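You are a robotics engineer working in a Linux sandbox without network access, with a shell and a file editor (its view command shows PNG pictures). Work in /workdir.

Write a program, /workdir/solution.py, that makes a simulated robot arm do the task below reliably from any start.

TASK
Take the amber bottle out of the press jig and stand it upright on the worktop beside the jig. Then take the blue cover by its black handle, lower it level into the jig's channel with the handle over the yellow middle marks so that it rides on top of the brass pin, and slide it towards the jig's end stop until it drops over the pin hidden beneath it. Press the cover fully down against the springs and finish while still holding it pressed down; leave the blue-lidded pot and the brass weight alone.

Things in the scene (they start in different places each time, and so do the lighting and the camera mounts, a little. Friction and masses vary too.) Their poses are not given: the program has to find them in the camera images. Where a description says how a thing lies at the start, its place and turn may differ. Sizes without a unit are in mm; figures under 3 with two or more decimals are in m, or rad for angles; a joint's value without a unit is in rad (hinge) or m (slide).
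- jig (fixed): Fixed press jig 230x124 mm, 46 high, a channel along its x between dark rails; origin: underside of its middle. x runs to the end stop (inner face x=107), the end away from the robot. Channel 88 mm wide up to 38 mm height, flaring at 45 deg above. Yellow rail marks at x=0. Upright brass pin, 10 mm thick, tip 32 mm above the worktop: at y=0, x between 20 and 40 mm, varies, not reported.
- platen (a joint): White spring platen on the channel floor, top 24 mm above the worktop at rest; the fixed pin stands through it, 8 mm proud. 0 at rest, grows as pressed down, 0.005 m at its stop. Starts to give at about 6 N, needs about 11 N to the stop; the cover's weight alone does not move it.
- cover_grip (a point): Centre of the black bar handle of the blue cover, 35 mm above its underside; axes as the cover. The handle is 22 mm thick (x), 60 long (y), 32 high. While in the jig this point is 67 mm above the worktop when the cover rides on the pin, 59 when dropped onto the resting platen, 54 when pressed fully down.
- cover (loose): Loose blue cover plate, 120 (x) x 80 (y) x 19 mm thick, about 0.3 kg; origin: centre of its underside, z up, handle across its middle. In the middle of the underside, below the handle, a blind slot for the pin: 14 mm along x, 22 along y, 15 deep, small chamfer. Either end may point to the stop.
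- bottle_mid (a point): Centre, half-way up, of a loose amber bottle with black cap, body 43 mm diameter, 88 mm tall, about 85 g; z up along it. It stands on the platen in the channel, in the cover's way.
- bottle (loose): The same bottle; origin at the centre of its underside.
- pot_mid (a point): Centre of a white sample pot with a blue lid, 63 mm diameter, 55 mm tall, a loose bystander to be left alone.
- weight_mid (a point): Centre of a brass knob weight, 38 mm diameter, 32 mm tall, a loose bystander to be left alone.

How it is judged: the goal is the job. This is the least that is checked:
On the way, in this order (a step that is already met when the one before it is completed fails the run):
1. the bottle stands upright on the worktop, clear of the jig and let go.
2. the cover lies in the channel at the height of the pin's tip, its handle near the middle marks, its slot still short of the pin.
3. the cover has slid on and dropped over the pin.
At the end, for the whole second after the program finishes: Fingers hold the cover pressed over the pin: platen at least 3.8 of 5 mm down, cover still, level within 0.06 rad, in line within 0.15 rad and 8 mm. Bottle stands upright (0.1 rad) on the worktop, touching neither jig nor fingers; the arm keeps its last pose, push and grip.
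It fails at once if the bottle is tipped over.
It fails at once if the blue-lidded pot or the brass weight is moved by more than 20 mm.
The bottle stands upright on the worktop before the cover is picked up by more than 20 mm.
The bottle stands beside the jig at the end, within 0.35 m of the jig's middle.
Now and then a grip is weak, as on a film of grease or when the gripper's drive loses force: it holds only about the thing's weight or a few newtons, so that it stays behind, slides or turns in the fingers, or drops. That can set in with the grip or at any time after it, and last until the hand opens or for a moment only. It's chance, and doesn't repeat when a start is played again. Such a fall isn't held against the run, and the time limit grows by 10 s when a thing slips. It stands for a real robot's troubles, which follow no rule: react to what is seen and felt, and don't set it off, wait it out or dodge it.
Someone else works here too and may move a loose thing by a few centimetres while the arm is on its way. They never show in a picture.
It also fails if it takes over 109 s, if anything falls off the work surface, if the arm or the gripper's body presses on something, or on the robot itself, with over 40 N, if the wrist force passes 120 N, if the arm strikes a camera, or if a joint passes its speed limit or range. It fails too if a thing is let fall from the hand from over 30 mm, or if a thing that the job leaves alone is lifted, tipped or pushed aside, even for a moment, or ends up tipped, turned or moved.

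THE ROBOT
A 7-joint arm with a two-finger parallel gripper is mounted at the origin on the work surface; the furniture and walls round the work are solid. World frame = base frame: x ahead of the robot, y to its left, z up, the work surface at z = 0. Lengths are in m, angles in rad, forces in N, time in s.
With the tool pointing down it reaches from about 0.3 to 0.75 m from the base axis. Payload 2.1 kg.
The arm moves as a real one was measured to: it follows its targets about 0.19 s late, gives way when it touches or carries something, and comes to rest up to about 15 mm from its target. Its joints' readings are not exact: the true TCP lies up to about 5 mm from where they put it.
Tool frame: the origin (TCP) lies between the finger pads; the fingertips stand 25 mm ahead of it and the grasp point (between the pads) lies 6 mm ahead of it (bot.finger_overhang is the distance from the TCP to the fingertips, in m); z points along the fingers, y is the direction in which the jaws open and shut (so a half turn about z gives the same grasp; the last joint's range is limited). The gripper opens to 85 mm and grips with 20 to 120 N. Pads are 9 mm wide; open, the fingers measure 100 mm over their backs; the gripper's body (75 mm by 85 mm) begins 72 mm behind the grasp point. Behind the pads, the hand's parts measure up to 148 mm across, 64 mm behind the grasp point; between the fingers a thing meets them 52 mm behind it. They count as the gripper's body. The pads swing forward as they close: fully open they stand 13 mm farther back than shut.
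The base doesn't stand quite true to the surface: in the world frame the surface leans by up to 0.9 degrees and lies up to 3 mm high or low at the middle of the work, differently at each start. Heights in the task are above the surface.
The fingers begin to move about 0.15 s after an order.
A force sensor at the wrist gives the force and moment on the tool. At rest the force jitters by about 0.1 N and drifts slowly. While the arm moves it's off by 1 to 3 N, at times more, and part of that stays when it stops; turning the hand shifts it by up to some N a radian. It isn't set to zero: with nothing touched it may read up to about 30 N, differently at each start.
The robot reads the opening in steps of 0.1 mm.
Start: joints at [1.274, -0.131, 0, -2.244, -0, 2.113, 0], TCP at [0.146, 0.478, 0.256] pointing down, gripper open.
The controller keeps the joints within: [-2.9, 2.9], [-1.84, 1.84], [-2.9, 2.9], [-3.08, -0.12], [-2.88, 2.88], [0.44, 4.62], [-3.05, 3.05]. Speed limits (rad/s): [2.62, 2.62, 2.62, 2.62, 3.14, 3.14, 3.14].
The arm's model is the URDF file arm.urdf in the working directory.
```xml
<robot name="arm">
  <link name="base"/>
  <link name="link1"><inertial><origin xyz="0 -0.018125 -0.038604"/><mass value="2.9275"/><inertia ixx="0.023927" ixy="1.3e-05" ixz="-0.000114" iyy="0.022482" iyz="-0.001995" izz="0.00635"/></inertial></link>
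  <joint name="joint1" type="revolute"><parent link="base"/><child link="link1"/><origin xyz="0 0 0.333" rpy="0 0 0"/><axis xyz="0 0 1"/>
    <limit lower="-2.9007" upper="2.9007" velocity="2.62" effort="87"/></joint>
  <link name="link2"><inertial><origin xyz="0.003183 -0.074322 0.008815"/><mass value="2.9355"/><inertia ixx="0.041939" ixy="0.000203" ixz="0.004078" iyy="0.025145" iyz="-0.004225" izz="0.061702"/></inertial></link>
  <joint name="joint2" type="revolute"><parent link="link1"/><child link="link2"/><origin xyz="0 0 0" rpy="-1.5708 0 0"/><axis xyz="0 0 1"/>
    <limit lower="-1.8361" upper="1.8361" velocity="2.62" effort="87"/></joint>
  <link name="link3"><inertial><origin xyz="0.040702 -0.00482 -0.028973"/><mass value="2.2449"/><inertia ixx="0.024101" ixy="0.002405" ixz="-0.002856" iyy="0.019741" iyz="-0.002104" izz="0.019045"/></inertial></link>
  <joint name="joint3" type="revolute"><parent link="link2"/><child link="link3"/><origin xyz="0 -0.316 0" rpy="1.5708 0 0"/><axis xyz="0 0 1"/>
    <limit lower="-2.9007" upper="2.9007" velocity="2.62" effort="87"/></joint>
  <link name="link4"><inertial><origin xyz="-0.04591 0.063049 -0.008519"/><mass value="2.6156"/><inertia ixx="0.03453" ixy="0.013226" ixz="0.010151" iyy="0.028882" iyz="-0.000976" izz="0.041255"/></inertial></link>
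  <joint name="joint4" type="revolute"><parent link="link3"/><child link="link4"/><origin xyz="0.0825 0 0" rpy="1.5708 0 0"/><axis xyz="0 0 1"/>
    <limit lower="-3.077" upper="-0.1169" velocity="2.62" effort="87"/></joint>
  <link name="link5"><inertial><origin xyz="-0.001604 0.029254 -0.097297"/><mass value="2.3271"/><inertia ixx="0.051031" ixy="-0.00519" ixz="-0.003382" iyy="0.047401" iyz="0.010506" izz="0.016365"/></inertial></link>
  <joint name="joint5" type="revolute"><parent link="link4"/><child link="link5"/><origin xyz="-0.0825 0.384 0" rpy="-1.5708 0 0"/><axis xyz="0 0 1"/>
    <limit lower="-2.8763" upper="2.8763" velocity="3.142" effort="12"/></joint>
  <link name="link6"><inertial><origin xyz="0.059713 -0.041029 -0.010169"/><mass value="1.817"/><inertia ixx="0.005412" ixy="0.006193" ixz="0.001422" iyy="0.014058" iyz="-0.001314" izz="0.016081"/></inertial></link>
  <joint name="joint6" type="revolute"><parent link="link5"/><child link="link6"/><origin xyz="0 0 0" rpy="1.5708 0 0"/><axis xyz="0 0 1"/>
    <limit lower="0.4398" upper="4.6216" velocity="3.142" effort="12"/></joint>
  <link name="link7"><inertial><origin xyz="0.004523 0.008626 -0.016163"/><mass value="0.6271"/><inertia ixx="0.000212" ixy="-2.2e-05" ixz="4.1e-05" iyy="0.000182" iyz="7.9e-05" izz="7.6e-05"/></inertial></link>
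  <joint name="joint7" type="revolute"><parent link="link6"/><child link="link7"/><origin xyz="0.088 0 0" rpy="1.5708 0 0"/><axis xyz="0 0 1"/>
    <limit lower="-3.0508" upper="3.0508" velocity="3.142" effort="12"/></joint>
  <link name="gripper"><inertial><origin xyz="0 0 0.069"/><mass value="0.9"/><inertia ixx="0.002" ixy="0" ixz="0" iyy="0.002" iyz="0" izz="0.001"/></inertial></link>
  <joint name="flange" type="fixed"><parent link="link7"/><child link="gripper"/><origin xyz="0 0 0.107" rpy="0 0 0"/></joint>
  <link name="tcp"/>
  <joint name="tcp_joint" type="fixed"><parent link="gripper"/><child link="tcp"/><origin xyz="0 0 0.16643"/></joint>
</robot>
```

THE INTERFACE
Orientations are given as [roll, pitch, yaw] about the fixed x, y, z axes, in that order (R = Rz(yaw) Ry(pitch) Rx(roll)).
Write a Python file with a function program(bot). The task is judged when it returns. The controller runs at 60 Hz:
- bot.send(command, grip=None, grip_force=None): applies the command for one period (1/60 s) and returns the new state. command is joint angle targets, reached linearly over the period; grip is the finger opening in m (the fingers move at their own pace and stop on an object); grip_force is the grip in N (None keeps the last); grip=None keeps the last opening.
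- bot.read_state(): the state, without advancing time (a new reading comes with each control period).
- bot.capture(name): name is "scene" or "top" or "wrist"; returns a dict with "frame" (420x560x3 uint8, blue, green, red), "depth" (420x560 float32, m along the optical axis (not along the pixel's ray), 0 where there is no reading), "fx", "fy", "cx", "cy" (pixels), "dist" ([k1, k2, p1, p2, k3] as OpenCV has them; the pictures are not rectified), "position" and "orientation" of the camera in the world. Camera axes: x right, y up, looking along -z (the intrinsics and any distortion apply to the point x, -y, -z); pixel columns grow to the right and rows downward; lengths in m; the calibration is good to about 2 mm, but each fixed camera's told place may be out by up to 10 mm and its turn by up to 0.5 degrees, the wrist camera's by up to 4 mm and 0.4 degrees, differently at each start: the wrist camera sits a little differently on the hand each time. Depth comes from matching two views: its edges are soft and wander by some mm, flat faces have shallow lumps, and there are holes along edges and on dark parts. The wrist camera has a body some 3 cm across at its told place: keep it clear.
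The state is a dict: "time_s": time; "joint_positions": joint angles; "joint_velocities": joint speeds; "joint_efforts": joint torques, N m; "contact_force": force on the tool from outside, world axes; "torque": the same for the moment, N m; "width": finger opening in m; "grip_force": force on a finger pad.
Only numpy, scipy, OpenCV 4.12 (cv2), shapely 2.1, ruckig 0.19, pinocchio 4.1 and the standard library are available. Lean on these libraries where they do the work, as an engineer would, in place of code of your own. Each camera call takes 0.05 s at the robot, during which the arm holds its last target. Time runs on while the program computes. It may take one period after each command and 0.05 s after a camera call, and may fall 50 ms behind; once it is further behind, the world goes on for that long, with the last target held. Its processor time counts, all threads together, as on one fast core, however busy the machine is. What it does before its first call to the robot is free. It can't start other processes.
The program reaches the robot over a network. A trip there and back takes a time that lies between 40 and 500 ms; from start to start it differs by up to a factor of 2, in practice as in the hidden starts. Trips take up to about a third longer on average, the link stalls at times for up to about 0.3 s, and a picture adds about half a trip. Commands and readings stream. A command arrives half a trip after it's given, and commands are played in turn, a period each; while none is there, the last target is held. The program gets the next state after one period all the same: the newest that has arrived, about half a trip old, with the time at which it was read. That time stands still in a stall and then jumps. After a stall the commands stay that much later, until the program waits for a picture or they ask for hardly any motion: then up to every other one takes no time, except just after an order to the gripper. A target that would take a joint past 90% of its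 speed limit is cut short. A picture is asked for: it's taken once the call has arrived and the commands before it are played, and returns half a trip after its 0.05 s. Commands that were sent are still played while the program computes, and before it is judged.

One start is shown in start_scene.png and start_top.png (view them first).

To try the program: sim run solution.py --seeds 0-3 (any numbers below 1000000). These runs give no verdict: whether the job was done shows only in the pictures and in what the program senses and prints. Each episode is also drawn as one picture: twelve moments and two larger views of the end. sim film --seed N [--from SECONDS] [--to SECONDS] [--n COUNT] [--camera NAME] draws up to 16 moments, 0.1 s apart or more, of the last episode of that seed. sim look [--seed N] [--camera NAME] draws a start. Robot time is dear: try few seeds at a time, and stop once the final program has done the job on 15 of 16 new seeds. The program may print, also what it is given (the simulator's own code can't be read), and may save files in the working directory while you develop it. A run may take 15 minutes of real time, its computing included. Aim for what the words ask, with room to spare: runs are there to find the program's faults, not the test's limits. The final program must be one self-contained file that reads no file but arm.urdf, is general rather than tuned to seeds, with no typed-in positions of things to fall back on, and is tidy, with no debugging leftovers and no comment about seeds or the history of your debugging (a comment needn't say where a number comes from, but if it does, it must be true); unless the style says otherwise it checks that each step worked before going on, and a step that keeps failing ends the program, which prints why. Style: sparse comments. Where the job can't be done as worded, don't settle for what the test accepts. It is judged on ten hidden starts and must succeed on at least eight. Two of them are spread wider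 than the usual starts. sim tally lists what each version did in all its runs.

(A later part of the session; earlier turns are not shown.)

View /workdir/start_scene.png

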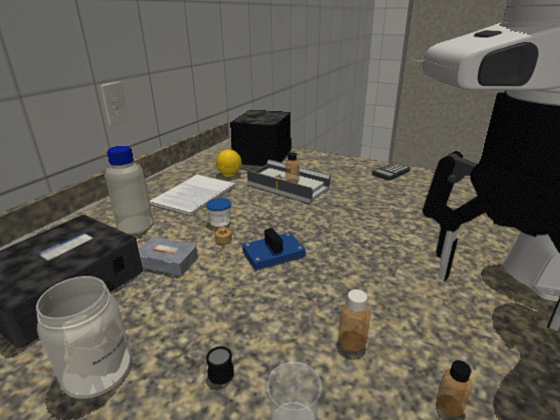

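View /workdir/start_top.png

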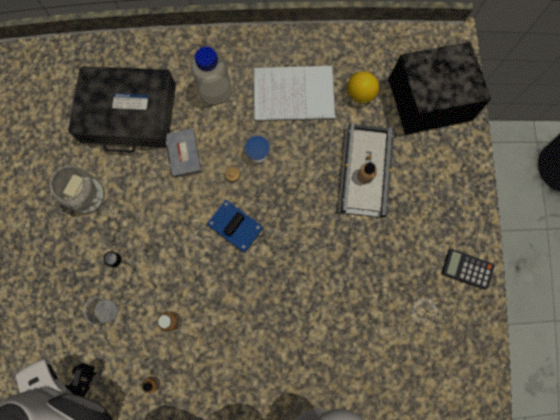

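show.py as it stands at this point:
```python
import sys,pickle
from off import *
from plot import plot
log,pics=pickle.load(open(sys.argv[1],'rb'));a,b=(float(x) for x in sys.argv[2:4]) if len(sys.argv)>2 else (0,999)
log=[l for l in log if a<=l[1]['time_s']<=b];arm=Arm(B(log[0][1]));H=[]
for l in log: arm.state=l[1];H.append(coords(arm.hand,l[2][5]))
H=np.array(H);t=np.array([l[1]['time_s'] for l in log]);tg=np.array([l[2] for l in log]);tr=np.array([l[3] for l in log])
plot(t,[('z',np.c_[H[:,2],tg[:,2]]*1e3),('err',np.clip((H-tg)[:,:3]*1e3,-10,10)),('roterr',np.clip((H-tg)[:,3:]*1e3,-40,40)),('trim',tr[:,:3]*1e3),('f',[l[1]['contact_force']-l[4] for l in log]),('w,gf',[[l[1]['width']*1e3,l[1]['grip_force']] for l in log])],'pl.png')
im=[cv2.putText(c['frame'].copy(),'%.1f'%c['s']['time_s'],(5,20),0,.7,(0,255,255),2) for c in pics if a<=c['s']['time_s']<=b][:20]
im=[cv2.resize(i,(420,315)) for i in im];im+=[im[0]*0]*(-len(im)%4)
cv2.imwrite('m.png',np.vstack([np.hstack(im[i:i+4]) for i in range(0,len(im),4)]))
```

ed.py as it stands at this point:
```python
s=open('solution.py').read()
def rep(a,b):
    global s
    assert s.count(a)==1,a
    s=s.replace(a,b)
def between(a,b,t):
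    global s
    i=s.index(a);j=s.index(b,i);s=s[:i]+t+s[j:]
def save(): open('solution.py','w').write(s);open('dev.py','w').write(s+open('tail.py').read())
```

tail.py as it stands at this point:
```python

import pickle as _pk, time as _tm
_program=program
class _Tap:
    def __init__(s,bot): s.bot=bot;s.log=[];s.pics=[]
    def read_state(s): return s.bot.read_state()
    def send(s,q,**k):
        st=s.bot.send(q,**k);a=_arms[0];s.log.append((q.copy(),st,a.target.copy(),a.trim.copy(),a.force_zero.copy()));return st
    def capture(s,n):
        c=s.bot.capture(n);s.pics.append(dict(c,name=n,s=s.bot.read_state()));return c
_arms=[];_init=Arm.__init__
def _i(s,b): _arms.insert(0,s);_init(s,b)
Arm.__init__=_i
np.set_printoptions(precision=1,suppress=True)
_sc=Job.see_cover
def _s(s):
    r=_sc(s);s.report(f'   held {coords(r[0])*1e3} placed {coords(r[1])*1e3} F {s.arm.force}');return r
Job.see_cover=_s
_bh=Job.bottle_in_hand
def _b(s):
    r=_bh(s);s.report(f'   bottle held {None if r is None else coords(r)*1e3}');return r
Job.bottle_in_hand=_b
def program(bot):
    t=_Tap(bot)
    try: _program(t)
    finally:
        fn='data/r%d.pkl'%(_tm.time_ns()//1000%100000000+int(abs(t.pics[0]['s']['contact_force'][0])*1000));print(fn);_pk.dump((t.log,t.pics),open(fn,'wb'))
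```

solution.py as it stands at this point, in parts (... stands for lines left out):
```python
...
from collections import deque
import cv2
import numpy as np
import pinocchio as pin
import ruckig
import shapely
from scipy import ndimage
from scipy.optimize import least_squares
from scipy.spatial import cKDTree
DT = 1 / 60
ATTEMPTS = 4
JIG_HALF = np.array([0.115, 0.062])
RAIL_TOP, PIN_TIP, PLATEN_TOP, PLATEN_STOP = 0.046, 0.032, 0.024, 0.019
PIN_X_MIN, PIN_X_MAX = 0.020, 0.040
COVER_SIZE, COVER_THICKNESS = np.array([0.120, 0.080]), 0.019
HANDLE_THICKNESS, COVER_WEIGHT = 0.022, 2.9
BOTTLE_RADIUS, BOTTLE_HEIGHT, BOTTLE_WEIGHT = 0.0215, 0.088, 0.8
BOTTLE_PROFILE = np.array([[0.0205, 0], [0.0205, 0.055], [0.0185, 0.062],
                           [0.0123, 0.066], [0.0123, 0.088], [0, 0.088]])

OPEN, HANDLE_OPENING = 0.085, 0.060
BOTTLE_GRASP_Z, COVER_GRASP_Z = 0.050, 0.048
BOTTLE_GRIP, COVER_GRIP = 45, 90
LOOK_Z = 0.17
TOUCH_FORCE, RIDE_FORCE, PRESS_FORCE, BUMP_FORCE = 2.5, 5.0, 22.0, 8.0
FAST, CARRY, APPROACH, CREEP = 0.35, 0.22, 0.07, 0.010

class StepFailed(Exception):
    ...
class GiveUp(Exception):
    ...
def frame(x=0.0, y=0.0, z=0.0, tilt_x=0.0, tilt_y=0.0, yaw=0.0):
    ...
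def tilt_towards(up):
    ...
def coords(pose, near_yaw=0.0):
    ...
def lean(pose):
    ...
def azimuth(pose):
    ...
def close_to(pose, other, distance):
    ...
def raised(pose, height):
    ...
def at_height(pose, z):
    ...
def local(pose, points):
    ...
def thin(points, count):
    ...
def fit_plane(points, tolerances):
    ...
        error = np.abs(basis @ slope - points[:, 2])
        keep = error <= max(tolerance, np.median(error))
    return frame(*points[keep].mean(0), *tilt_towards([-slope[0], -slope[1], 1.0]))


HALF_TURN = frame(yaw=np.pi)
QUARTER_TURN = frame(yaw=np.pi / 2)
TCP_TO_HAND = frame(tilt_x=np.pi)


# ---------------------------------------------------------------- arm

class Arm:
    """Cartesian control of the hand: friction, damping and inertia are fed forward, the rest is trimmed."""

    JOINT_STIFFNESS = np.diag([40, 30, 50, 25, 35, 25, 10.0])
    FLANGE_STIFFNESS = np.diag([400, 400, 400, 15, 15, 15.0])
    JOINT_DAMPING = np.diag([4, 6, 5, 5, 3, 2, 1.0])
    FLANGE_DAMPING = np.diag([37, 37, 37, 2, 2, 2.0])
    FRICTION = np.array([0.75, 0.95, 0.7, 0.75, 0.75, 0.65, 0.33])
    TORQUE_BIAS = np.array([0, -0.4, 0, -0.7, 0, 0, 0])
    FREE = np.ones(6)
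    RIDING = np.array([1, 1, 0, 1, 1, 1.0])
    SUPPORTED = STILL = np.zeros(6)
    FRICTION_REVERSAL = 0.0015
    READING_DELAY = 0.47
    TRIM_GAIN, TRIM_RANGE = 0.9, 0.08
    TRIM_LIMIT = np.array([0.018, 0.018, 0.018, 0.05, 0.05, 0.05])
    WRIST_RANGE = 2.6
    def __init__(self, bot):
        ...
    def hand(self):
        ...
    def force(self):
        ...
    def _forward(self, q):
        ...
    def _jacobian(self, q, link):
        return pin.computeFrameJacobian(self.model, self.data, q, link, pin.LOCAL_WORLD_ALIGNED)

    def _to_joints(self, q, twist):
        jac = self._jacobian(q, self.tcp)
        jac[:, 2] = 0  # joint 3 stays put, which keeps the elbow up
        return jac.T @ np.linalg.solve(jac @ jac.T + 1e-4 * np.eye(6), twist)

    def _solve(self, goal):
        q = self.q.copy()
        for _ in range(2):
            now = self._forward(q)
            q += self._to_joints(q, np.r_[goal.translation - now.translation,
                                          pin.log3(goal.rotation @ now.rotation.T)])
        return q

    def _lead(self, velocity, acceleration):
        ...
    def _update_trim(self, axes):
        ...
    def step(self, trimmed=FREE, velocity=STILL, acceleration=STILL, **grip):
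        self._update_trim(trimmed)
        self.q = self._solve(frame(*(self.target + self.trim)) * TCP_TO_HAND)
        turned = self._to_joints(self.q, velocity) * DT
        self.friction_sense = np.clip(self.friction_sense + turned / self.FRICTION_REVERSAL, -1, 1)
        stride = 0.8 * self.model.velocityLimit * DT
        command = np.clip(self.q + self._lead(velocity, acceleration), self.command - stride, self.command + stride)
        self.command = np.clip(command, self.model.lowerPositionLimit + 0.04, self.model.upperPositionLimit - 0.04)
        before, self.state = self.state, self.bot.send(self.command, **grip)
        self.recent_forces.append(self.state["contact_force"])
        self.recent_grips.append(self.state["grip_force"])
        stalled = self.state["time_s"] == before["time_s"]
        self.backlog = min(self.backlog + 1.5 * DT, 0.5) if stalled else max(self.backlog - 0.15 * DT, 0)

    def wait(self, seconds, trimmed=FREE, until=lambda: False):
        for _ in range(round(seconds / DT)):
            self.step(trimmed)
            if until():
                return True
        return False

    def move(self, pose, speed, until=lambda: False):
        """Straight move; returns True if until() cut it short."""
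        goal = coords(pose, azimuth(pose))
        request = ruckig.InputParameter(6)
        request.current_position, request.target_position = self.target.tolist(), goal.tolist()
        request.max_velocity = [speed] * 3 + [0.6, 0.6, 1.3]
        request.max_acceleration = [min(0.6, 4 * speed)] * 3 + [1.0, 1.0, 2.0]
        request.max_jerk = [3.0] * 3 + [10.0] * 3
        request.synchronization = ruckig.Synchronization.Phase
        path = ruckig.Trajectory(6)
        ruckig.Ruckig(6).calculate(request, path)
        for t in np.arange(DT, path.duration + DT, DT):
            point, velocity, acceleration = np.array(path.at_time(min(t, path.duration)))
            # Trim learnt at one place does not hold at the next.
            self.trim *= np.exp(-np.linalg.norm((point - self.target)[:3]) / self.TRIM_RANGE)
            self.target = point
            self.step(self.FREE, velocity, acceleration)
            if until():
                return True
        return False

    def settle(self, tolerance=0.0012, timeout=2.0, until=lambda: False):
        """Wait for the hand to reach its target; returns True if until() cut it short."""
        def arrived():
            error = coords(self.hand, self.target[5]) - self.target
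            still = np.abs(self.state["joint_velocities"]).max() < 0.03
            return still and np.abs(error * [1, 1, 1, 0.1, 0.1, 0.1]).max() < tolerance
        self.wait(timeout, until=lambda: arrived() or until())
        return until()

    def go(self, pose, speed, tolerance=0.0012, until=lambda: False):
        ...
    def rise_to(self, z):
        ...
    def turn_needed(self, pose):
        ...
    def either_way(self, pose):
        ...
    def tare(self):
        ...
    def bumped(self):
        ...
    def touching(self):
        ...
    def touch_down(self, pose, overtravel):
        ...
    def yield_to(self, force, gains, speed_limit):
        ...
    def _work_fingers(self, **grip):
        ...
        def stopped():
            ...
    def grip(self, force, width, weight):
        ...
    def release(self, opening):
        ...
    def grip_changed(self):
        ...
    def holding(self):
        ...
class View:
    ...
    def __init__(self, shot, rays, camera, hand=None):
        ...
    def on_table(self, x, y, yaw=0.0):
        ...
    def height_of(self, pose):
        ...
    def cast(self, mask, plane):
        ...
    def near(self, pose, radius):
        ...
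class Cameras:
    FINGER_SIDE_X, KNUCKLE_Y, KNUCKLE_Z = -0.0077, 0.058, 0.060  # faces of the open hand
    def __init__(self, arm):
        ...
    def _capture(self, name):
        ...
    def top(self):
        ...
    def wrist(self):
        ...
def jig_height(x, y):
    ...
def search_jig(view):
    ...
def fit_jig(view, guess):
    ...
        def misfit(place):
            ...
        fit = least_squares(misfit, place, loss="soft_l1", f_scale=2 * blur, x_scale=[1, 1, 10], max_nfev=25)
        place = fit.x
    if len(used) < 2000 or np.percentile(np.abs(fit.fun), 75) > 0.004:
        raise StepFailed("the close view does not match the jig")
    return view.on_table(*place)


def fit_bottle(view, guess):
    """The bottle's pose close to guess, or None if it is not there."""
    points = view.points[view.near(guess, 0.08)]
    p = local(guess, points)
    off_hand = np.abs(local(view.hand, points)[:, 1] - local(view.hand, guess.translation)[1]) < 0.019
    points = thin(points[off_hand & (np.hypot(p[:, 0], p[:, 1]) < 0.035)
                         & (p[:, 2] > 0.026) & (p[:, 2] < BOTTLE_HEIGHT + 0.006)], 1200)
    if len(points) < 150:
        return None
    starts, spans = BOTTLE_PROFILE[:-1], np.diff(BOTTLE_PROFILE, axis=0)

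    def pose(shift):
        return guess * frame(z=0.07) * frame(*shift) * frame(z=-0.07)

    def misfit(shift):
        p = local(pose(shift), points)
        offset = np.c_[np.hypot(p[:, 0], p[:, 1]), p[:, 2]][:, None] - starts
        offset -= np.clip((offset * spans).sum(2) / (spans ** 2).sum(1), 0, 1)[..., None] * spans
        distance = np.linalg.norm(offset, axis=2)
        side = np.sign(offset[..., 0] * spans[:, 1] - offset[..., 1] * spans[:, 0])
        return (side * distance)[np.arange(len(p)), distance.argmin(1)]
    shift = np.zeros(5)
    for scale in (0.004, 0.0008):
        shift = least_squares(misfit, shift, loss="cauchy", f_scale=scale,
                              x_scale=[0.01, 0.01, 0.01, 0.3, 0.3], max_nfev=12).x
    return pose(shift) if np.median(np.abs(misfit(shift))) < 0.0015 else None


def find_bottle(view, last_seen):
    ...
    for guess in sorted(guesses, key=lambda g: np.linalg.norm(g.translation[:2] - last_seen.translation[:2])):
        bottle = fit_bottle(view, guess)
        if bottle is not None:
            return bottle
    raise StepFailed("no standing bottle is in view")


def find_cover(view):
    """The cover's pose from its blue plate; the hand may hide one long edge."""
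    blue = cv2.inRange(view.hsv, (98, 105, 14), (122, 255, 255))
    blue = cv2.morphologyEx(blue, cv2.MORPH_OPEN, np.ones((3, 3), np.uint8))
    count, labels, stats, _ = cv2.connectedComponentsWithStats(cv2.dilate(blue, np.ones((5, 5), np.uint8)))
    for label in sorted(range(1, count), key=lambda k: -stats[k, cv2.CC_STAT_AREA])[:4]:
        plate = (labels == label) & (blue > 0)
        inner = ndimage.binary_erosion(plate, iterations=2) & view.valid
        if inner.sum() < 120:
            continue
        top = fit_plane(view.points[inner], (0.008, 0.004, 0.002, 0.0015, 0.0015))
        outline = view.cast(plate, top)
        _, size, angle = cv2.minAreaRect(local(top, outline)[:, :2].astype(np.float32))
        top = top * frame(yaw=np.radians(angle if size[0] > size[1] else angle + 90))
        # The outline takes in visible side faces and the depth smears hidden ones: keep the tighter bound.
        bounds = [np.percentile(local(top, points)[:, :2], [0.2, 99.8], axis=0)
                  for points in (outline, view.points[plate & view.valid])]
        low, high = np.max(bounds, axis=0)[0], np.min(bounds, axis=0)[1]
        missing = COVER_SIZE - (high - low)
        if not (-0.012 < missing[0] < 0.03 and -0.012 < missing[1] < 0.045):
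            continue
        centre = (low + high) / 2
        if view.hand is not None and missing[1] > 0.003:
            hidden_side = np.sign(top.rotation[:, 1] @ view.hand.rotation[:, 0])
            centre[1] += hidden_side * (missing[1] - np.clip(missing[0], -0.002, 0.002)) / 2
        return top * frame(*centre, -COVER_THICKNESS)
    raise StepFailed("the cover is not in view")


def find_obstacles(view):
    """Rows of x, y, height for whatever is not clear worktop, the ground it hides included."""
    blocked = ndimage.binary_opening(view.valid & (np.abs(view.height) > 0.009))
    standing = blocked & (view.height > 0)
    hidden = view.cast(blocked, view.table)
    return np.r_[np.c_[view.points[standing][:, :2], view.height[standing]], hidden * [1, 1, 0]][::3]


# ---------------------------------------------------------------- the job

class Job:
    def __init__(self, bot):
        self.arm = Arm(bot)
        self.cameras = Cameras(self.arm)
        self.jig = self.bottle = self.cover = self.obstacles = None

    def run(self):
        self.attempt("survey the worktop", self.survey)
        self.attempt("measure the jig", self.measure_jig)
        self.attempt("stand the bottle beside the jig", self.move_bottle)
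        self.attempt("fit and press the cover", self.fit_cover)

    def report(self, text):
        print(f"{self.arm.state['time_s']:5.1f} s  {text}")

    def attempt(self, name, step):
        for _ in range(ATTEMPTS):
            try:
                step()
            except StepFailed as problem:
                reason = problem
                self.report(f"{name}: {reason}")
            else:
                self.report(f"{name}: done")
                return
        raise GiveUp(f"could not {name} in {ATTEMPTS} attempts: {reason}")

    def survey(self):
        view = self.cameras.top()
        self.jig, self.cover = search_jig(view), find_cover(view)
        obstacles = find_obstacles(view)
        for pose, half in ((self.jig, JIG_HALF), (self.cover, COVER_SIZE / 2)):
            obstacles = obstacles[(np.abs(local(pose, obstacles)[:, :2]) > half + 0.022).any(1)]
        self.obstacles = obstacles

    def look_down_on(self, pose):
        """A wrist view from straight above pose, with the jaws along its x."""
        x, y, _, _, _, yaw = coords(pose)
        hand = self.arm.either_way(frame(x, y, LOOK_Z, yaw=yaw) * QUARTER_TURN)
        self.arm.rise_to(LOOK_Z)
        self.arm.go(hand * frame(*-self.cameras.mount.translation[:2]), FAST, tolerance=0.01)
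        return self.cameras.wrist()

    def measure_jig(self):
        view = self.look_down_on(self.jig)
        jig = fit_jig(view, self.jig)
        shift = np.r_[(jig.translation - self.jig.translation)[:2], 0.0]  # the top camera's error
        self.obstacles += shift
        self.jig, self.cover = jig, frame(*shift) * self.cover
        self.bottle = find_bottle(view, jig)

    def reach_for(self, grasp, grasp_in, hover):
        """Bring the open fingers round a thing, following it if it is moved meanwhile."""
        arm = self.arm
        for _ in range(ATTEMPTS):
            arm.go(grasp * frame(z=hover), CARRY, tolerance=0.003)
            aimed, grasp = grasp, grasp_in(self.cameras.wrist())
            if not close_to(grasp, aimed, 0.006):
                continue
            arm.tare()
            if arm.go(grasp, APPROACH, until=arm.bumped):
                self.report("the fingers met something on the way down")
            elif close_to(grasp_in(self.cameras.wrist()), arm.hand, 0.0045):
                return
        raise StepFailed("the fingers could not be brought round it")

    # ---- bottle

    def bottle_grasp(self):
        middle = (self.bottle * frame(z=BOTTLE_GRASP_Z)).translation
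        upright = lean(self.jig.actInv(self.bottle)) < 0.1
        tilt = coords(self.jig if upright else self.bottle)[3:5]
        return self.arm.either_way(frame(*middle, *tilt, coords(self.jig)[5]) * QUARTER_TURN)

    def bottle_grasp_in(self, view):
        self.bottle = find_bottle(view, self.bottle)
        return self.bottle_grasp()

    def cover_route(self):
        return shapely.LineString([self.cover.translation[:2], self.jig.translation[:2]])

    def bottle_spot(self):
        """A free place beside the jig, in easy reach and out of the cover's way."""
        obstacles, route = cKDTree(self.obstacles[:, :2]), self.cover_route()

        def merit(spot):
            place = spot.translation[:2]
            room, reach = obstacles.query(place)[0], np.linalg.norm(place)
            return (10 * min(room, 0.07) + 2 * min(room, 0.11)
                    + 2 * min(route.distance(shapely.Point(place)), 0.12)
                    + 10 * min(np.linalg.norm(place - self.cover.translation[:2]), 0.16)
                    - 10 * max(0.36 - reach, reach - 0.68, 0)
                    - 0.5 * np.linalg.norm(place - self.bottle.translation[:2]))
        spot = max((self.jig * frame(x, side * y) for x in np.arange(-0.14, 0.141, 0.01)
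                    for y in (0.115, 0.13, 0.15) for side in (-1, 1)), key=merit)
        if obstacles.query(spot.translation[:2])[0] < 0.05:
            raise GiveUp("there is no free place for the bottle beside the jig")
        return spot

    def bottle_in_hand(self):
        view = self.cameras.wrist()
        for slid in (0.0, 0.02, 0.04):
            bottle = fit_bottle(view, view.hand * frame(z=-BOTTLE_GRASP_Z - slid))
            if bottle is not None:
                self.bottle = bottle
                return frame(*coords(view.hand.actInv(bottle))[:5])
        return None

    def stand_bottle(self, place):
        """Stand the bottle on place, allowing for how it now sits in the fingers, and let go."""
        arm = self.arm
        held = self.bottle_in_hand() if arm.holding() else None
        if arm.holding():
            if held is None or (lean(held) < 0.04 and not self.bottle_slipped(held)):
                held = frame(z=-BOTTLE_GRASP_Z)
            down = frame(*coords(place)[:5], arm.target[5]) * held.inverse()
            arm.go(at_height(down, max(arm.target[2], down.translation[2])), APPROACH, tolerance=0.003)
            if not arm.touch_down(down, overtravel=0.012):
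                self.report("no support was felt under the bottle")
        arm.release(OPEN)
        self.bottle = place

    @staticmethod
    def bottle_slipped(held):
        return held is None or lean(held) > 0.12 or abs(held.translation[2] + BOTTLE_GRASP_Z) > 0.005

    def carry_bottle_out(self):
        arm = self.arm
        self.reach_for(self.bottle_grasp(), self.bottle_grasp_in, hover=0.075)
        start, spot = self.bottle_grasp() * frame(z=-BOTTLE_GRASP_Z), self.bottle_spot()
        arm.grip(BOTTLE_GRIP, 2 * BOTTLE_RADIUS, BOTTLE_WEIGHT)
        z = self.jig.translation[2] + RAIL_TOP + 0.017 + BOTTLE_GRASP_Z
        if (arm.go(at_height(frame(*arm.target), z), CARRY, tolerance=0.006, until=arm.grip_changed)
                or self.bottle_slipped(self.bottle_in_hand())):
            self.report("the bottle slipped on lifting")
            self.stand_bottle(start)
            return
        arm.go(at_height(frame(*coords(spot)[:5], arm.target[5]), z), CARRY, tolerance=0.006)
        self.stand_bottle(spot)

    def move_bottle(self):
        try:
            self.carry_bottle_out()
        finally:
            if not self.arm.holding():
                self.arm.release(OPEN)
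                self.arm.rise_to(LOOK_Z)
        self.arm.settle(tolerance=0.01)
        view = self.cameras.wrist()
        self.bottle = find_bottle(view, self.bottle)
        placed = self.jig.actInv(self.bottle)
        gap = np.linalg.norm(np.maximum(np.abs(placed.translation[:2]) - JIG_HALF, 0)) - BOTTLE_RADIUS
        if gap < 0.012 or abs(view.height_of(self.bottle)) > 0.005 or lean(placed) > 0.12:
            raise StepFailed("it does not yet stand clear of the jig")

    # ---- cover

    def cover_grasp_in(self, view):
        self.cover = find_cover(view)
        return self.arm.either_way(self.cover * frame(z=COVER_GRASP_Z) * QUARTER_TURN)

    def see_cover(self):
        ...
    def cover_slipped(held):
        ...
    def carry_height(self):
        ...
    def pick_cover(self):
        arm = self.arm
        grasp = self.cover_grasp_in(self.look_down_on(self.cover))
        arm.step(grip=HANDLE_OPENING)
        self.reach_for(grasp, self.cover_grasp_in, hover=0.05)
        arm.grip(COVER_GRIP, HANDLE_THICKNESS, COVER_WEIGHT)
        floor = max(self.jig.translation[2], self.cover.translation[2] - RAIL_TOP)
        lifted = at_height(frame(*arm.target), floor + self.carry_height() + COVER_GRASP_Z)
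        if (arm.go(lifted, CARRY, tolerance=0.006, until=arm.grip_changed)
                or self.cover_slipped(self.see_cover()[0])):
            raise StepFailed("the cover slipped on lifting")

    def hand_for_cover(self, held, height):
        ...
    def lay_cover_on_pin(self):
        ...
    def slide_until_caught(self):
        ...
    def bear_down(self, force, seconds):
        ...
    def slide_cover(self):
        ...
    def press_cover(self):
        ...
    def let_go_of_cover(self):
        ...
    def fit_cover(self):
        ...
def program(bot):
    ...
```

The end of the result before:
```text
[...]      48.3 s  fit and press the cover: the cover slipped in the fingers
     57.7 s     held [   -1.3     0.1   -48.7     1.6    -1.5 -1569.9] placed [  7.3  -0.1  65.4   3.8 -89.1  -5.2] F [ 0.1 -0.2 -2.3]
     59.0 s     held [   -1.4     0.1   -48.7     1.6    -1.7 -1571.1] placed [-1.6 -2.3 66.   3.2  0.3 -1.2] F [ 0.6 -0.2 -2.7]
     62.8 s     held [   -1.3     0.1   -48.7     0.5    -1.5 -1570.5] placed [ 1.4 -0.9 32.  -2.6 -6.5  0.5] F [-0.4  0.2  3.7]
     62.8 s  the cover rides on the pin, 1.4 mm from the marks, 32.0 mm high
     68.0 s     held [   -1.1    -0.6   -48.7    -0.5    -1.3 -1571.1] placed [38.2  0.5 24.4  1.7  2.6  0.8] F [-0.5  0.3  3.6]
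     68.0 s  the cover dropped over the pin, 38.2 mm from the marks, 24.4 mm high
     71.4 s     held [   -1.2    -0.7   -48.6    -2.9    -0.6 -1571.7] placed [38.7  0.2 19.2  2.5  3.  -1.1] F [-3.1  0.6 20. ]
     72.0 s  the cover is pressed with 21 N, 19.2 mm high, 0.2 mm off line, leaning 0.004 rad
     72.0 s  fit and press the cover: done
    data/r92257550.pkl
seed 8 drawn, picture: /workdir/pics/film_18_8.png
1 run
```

```bash
cd /workdir; python3 show.py data/r92257550.pkl 7 18; sim film --seed 6 --from 11 --to 15.5 --n 16 --camera wrist
```

View /workdir/pl.png

```text
picture: /workdir/pics/part_0_6.png
```

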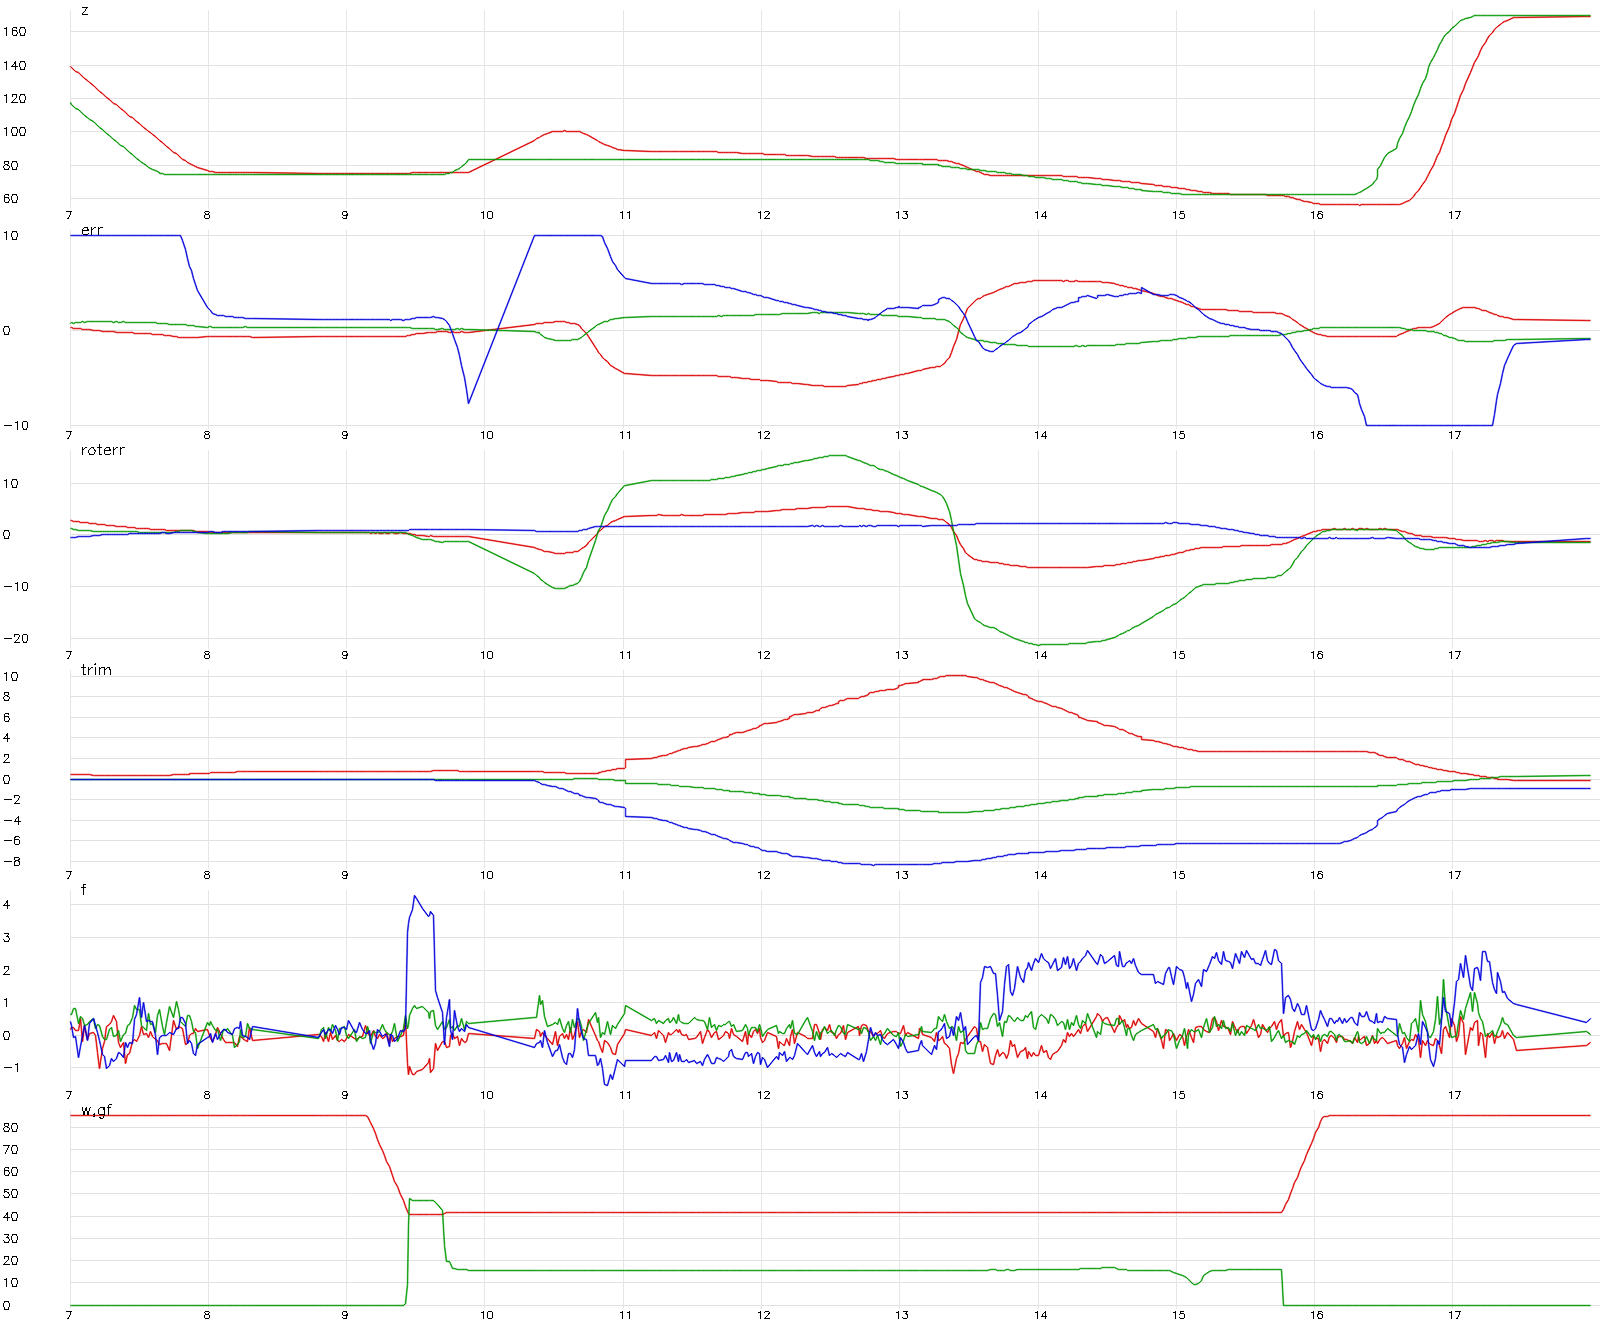

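View /workdir/pics/part_0_6.png

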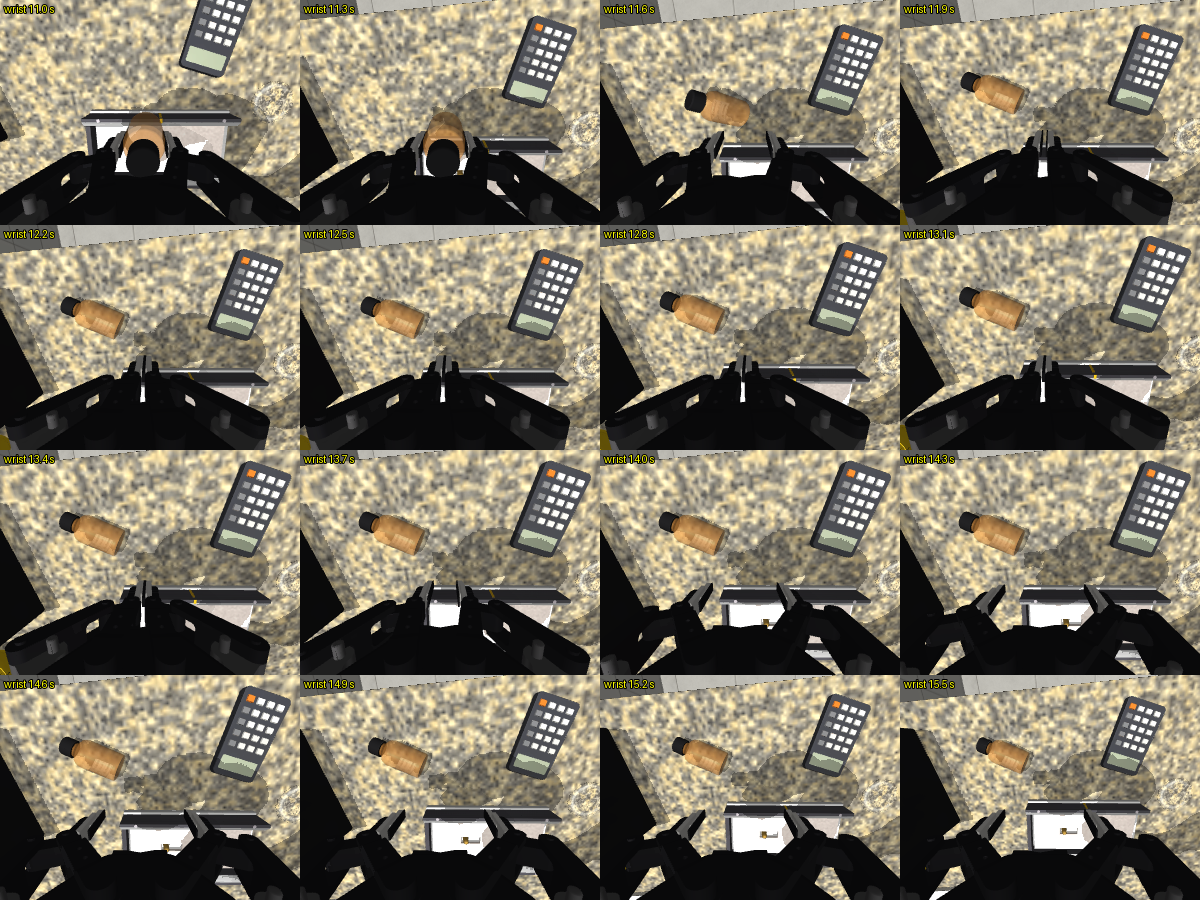

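```bash
cd /workdir; python3 - <<'E'
from ed import *
rep('''    def _solve(self, goal):
        q = self.q.copy()
''','''    def _solve(self, q, hand):
        q, goal = q.copy(), hand * TCP_TO_HAND
''')
rep("self._solve(frame(*(self.target + self.trim)) * TCP_TO_HAND)","self._solve(self.q, frame(*(self.target + self.trim)))")
between("    def move(self","    def settle",'''    def _follow(self, request, until):
        """Play a trajectory; if until() cuts it short, request is left at the state reached."""
        path = ruckig.Trajectory(6)
        ruckig.Ruckig(6).calculate(request, path)
        for t in np.arange(DT, path.duration + DT, DT):
            reached = path.at_time(min(t, path.duration))
            point, velocity, acceleration = np.array(reached)
            # Trim learnt at one place does not hold at the next.
            self.trim *= np.exp(-np.linalg.norm((point - self.target)[:3]) / self.TRIM_RANGE)
            self.target = point
            self.step(self.FREE, velocity, acceleration)
            if until():
                request.current_position, request.current_velocity, request.current_acceleration = reached
                return True
        return False

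    def move(self, pose, speed, until=never):
        """Straight move; brakes and returns True if until() comes true on the way."""
        request = ruckig.InputParameter(6)
        request.current_position = self.target.round(6).tolist()
        request.target_position = coords(pose, azimuth(pose)).round(6).tolist()
        request.max_velocity = [speed] * 3 + [0.8, 0.8, 1.3]
        request.max_acceleration = [min(0.6, 4 * speed)] * 3 + [1.0, 1.0, 2.0]
        request.max_jerk = [3.0] * 3 + [10.0] * 3
        request.synchronization = ruckig.Synchronization.Phase
        if not self._follow(request, until):
            return False
        request.control_interface = ruckig.ControlInterface.Velocity
        request.synchronization = ruckig.Synchronization.No
        request.max_acceleration, request.max_jerk = [1.5] * 3 + [4.0] * 3, [30.0] * 3 + [60.0] * 3
        self._follow(request, never)
        return True

    def joint_travel(self, poses):
        """Joint motion needed to pass through the poses; infinite near a limit or a singularity."""
        q, start, travel = self.q, self.target, 0.0
        for pose in poses:
            goal = coords(pose, azimuth(pose))
            for point in np.linspace(start, goal, 16)[1:]:
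                before, q = q, self._solve(q, frame(*point))
                travel += np.abs(q - before).max()
                margin = np.minimum(q - self.model.lowerPositionLimit, self.model.upperPositionLimit - q)
                if margin.min() < 0.12 or np.linalg.norm(np.delete(self._jacobian(q, self.tcp), 2, 1), -2) < 0.04:
                    return np.inf
            start = goal
        return travel

''')
import ed
ed.s=ed.s.replace("until=lambda: False","until=never")
rep('''class Arm:
''','''def never():
    return False


class Arm:
''')
between("def fit_bottle","    if len(points) < 150",'''def fit_bottle(view, guess):
    """The bottle's pose close to guess, or None if it is not there."""
    underside = view.height_of(guess) - BOTTLE_RADIUS * np.sin(lean(guess))
    points = view.points[view.near(guess, 0.12) & (view.height > underside + 0.01)]
    p, in_hand = local(guess, points), local(view.hand, points)
    off_fingers = (in_hand[:, 2] < -0.03) | (np.abs(in_hand[:, 1] - local(view.hand, guess.translation)[1]) < 0.019)
    points = thin(points[off_fingers & (in_hand[:, 2] < 0.046) & (np.hypot(p[:, 0], p[:, 1]) < 0.033)
                         & (p[:, 2] > 0.026) & (p[:, 2] < BOTTLE_HEIGHT + 0.006)], 1200)
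''')
between("    return pose(shift) if","def find_cover",'''    on_surface = np.abs(misfit(shift)) < 0.0015
    on_cap = on_surface & (local(pose(shift), points)[:, 2] > 0.072)
    return pose(shift) if on_surface.mean() > 0.5 and on_cap.mean() > 0.03 else None


def cap_guesses(view, region):
    """Poses for a standing bottle, from blobs at the height of its cap."""
    tops = region & (view.height > BOTTLE_HEIGHT - 0.006) & (view.height < BOTTLE_HEIGHT + RAIL_TOP + 0.004)
    _, y, z = local(view.hand, view.points[tops]).T
    tops[tops] = (z < -0.018) | ((np.abs(y) < 0.036) & (z < 0.046))  # leave out the open hand
    for blob in blobs(tops, 60):
        top = np.percentile(view.height[blob], 90)
        centre = view.points[blob & (view.height > top - 0.004)].mean(0)
        yield frame(*centre, *coords(view.table)[3:5]) * frame(z=-BOTTLE_HEIGHT)


def fallen_guesses(view, region):
    """Poses for a bottle on its side, from raised amber blobs."""
    amber = cv2.inRange(view.hsv, (4, 85, 20), (21, 255, 255)) > 0
    for blob in blobs(region & amber & (view.height > 0.02) & (view.height < 0.08), 250):
        points = view.points[blob]
        middle = np.r_[points[:, :2].mean(0), np.percentile(points[:, 2], 95) - BOTTLE_RADIUS]
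        ridge = points[points[:, 2] > middle[2] + 0.016, :2]
        axis = np.linalg.eigh(np.cov(ridge.T))[1][:, 1]
        for end in (axis, -axis):
            yield frame(*middle, yaw=np.arctan2(end[1], end[0])) * ON_ITS_SIDE * frame(z=-0.033)


def blobs(mask, least):
    labels, count = ndimage.label(ndimage.binary_opening(ndimage.binary_closing(mask, iterations=2), iterations=2))
    parts = (mask & (labels == label) for label in range(1, count + 1))
    return [part for part in parts if part.sum() > least]


def find_bottle(view, last_seen):
    """The bottle nearest to where it was last seen."""
    for guesses in (cap_guesses(view, view.near(last_seen, 0.15)), fallen_guesses(view, view.near(last_seen, 0.3))):
        for guess in sorted(guesses, key=lambda g: np.linalg.norm(g.translation - last_seen.translation)):
            bottle = fit_bottle(view, guess)
            if bottle is not None:
                return bottle
    raise StepFailed("the bottle is not in view")


''')
rep("TCP_TO_HAND = frame","ON_ITS_SIDE = frame(tilt_y=np.pi / 2)\nTCP_TO_HAND = frame")
rep("OPEN, HANDLE_OPENING =","""# Spheres (x, y, z, radius) round the gripper's body, the camera and the wrist.
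HAND_SPHERES = np.array([[0, 0.05, 0.06, 0.025], [0, -0.05, 0.06, 0.025], [0, 0, 0.1, 0.05],
                         [-0.065, 0, 0.146, 0.03], [0, 0, 0.21, 0.1], [0, 0, 0.28, 0.11]])
OPEN, HANDLE_OPENING =""")
ed.s=ed.s.replace("HANDLE_OPENING","NARROW")
between("    def bottle_grasp(self)","    def cover_route","")
between("    def bottle_in_hand","    # ---- cover",'''    def hand_clearance(self, hand):
        rails = [(self.jig * frame(x, y, RAIL_TOP)).translation
                 for x in np.linspace(-JIG_HALF[0], JIG_HALF[0], 12) for y in (-0.055, 0.055)]
        things = np.r_[self.obstacles, rails]
        things = things[np.linalg.norm(things[:, :2] - hand.translation[:2], axis=1) < 0.42]
        offset = local(hand.inverse(), HAND_SPHERES[:, :3])[:, None] - things
        offset[..., 2] = np.maximum(offset[..., 2], 0)
        return (np.linalg.norm(offset, axis=2).min(1) - HAND_SPHERES[:, 3]).min()

    def plan_standing_up(self, spot):
        """A slanting hold on the fallen bottle, and its pose on spot after a quarter turn upright."""
        plans = []
        for slant in np.radians([30, 45, 60]):
            for turn in (0.0, np.pi):
                hold = frame(z=BOTTLE_GRASP_Z, tilt_y=-slant, yaw=turn) * frame(z=0.008)
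                grasp = self.bottle_for_grasp() * hold
                room_at_grasp = self.hand_clearance(grasp)
                for yaw in np.radians(np.arange(0, 360, 30)):
                    place = spot * frame(yaw=yaw)
                    room = min(room_at_grasp, self.hand_clearance(place * hold), 0.03)
                    if room > 0.008:
                        route = [grasp, raised(grasp, 0.09), raised(place * hold, 0.06), place * hold]
                        plans.append((self.arm.joint_travel(route) - 100 * room, hold, place))
        cost, hold, place = min(plans, key=lambda plan: plan[0], default=(np.inf, None, None))
        if np.isinf(cost):
            raise GiveUp("the fallen bottle cannot be stood up from where it lies")
        return hold, place

    def bottle_fallen(self):
        return lean(self.bottle) > 0.8

    def bottle_for_grasp(self):
        """The bottle's pose, spun about its axis to suit the jaws."""
        if self.bottle_fallen():
            axis = self.bottle.rotation[:, 2]
            return frame(*self.bottle.translation, yaw=np.arctan2(axis[1], axis[0])) * frame(tilt_y=lean(self.bottle))
        middle = (self.bottle * frame(z=BOTTLE_GRASP_Z)).translation
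        tilt = coords(self.jig if lean(self.bottle) < 0.1 else self.bottle)[3:5]
        grasp = self.arm.either_way(frame(*middle, *tilt, coords(self.jig)[5]) * QUARTER_TURN)
        return grasp * frame(z=-BOTTLE_GRASP_Z)

    def bottle_shift(self, hold):
        """How the bottle has moved in the fingers, or None if it is not seen there."""
        view = self.cameras.wrist()
        expected = view.hand * hold.inverse()
        for slid in (0.0, 0.02, 0.04):
            bottle = fit_bottle(view, raised(expected, -slid))
            if bottle is not None:
                return expected.actInv(bottle)
        return None

    @staticmethod
    def bottle_slipped(shift):
        return shift is None or lean(shift) > 0.07 or abs(shift.translation[2]) > 0.004

    def put_bottle(self, place, hold):
        """Set the bottle down on place, allowing for how it now sits in the fingers."""
        arm = self.arm
        self.bottle = place
        shift = self.bottle_shift(hold)
        arm.step()
        if not arm.holding():
            self.report("the bottle is no longer in the fingers")
            return
        if shift is not None and self.bottle_slipped(shift) and lean(shift) < 0.6:
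            hold = shift.inverse() * hold
        down = place * hold
        arm.go(at_height(down, max(arm.target[2], down.translation[2])), APPROACH, tolerance=0.004)
        if not arm.touch_down(down, overtravel=0.009):
            self.report("no firm support was felt under the bottle")

    def carry_bottle_out(self):
        arm, fallen = self.arm, self.bottle_fallen()
        if fallen:
            self.report("the bottle has fallen over")
            hold, place = self.plan_standing_up(self.bottle_spot())
            arm.release(NARROW)
            arm.move(at_height(self.bottle_for_grasp() * hold * frame(z=0.075), LOOK_Z), CARRY)
        else:
            hold = frame(z=BOTTLE_GRASP_Z)
            place = frame(*coords(self.bottle_spot())[:5], coords(self.bottle_for_grasp())[5])

        def grasp_in(view):
            self.bottle = find_bottle(view, self.bottle)
            if self.bottle_fallen() != fallen:
                raise StepFailed("the bottle no longer lies as it did")
            return self.bottle_for_grasp() * hold
        self.reach_for(self.bottle_for_grasp() * hold, grasp_in, hover=0.075)
        start = frame(*arm.target) * hold.inverse()
        arm.grip(BOTTLE_GRIP, 2 * BOTTLE_RADIUS, BOTTLE_WEIGHT)
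        z = self.jig.translation[2] + RAIL_TOP + 0.017 + BOTTLE_GRASP_Z
        if (arm.go(at_height(frame(*arm.target), z), CARRY, tolerance=0.006, until=arm.grip_changed)
                or self.bottle_slipped(self.bottle_shift(hold)) or arm.wait(0.15, until=arm.grip_changed)):
            self.report("the grip on the bottle gave way on lifting")
            self.put_bottle(start, hold)
        else:
            arm.go(at_height(place * hold, z), CARRY, tolerance=0.006)
            self.put_bottle(place, hold)

    def check_bottle(self):
        """Let go, back away, and see whether the bottle stands on the worktop clear of the jig."""
        arm = self.arm
        arm.release(NARROW if self.bottle_fallen() else OPEN)
        if arm.target[2] < LOOK_Z - 0.01:
            arm.move(frame(*arm.target) * frame(z=0.08), CARRY)
        arm.step(grip=OPEN)
        view = self.look_down_on(frame(*self.bottle.translation, yaw=coords(self.jig)[5]))
        self.bottle = find_bottle(view, self.bottle)
        placed = self.jig.actInv(self.bottle)
        gap = np.linalg.norm(np.maximum(np.abs(placed.translation[:2]) - JIG_HALF, 0)) - BOTTLE_RADIUS
        return 0.012 < gap < 0.17 and abs(view.height_of(self.bottle)) < 0.005 and lean(placed) < 0.1

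    def move_bottle(self):
        reason = "it does not yet stand clear of the jig"
        try:
            self.carry_bottle_out()
        except StepFailed as problem:
            reason = str(problem)
        if not self.check_bottle():
            raise StepFailed(reason)

''')
t=open('tail.py').read()
t=t.replace("Job.bottle_in_hand","Job.bottle_shift").replace("def _b(s):","def _b(s,h):").replace("_bh(s)","_bh(s,h)")
t=t.replace("def program(bot):","""_fb=find_bottle
def find_bottle(v,l):
    r=_fb(v,l);print('          bottle',coords(r)*1e3);return r
def program(bot):""")
open('tail.py','w').write(t)
save()
E
mk(){ (cat dev.py; sed "s/WHEN/$2/" inj.py) > inj_$1.py; }
mk a "bot and abs(y)>.105"; mk b "bot and abs(y)>.045"
sim run inj_a.py --seeds 6; sim run inj_b.py --seeds 9
```

```text
seed 6: ran (41.18 s, 1.12 s of it while the program computed)
  peaks (forces smoothed over 0.04 s; joint_speed as a share of its limit): {'wrist_N': 19.6, 'joint_speed': 0.42}
  printed:
      0.0 s  survey the worktop: done
              bottle [ 474.7 -222.9   27.1   -5.6   -2.8    0. ]
      3.8 s  measure the jig: done
              bottle [ 472.9 -223.2   26.7   -8.5   -4.5    0. ]
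              bottle [ 472.4 -222.1   26.5   -1.3   -0.7    0. ]
      9.7 s     bottle held [ 0.8 -0.2 -1.1 -5.3 -3.8  0. ]
    INJECT 10.975
     11.7 s     bottle held None
     12.4 s  the bottle is no longer in the fingers
              bottle [ 389.1 -108.1    4.1  -10.4    1.9    0. ]
     15.7 s  stand the bottle beside the jig: done
     24.2 s     held [   0.5   -0.   -49.1   -1.    -0.6 1570.2] placed [ -26.7  385.    64.     4.3   -8.7 2771.4] F [-0.1  0.  -2.7]
     27.0 s     held [   0.6   -0.   -49.1   -0.9   -0.2 1577.4] placed [    0.1     0.7    64.9     1.6    -3.4 -3135.4] F [-1.  -0.1 -3.5]
     30.6 s     held [   0.6   -0.1  -49.1   -2.6   -1.4 1572.2] placed [   1.8   -0.3   32.    -0.5   -7.6 3136.5] F [-0.6  0.2  3.3]
     30.6 s  the cover rides on the pin, 1.8 mm from the marks, 32.0 mm high
     35.7 s     held [   1.    -0.8  -49.1   -3.1    0.2 1572.5] placed [  38.5    1.6   24.5    1.7    4.5 3137.6] F [-1.   0.1  3.5]
     35.7 s  the cover dropped over the pin, 38.5 mm from the marks, 24.5 mm high
     39.0 s     held [   1.    -0.9  -49.    -5.     0.4 1572.8] placed [  40.     1.2   19.2    1.5    2.5 3136.9] F [-3.7  1.4 21.2]
     39.7 s  the cover is pressed with 22 N, 19.2 mm high, 1.2 mm off line, leaning 0.003 rad
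     39.7 s  fit and press the cover: done
    data/r17360268.pkl
seed 6 drawn, picture: /workdir/pics/film_19_6.png
1 run
seed 9: ran (25.32 s, 1.43 s of it while the program computed)
  peaks (forces smoothed over 0.04 s; joint_speed as a share of its limit): {'wrist_N': 72.95, 'joint_speed': 0.71}; upsets: ['cover was moved 22 mm at 2.6 s']
  printed:
      0.0 s  survey the worktop: done
              bottle [ 562.9 -198.4   26.1  -19.1   18.4   -0.1]
      3.7 s  measure the jig: done
              bottle [ 561.3 -198.1   25.    -5.1   15.5   -0.1]
              bottle [ 561.1 -197.    25.    -5.4   19.    -0.1]
     10.0 s     bottle held [  1.5   0.2  -1.4   4.1 -13.8   0. ]
    INJECT 10.9167
     11.8 s     bottle held [  36.7   -6.9  -23.3  -77.3 -420.4    0. ]
     12.6 s  the bottle is no longer in the fingers
     15.7 s  stand the bottle beside the jig: the bottle is not in view
              bottle [  761.7  -468.5    25.7 -1623.2   318.6  1422.1]
              bottle [  772.   -429.3    23.9  1328.8  -799.7 -2114.4]
     22.9 s  stand the bottle beside the jig: the bottle no longer lies as it did
     22.9 s  the bottle has fallen over
    Stopped: the fallen bottle cannot be stood up from where it lies
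    data/r54230130.pkl
seed 9 drawn, picture: /workdir/pics/film_20_9.png
1 run
```

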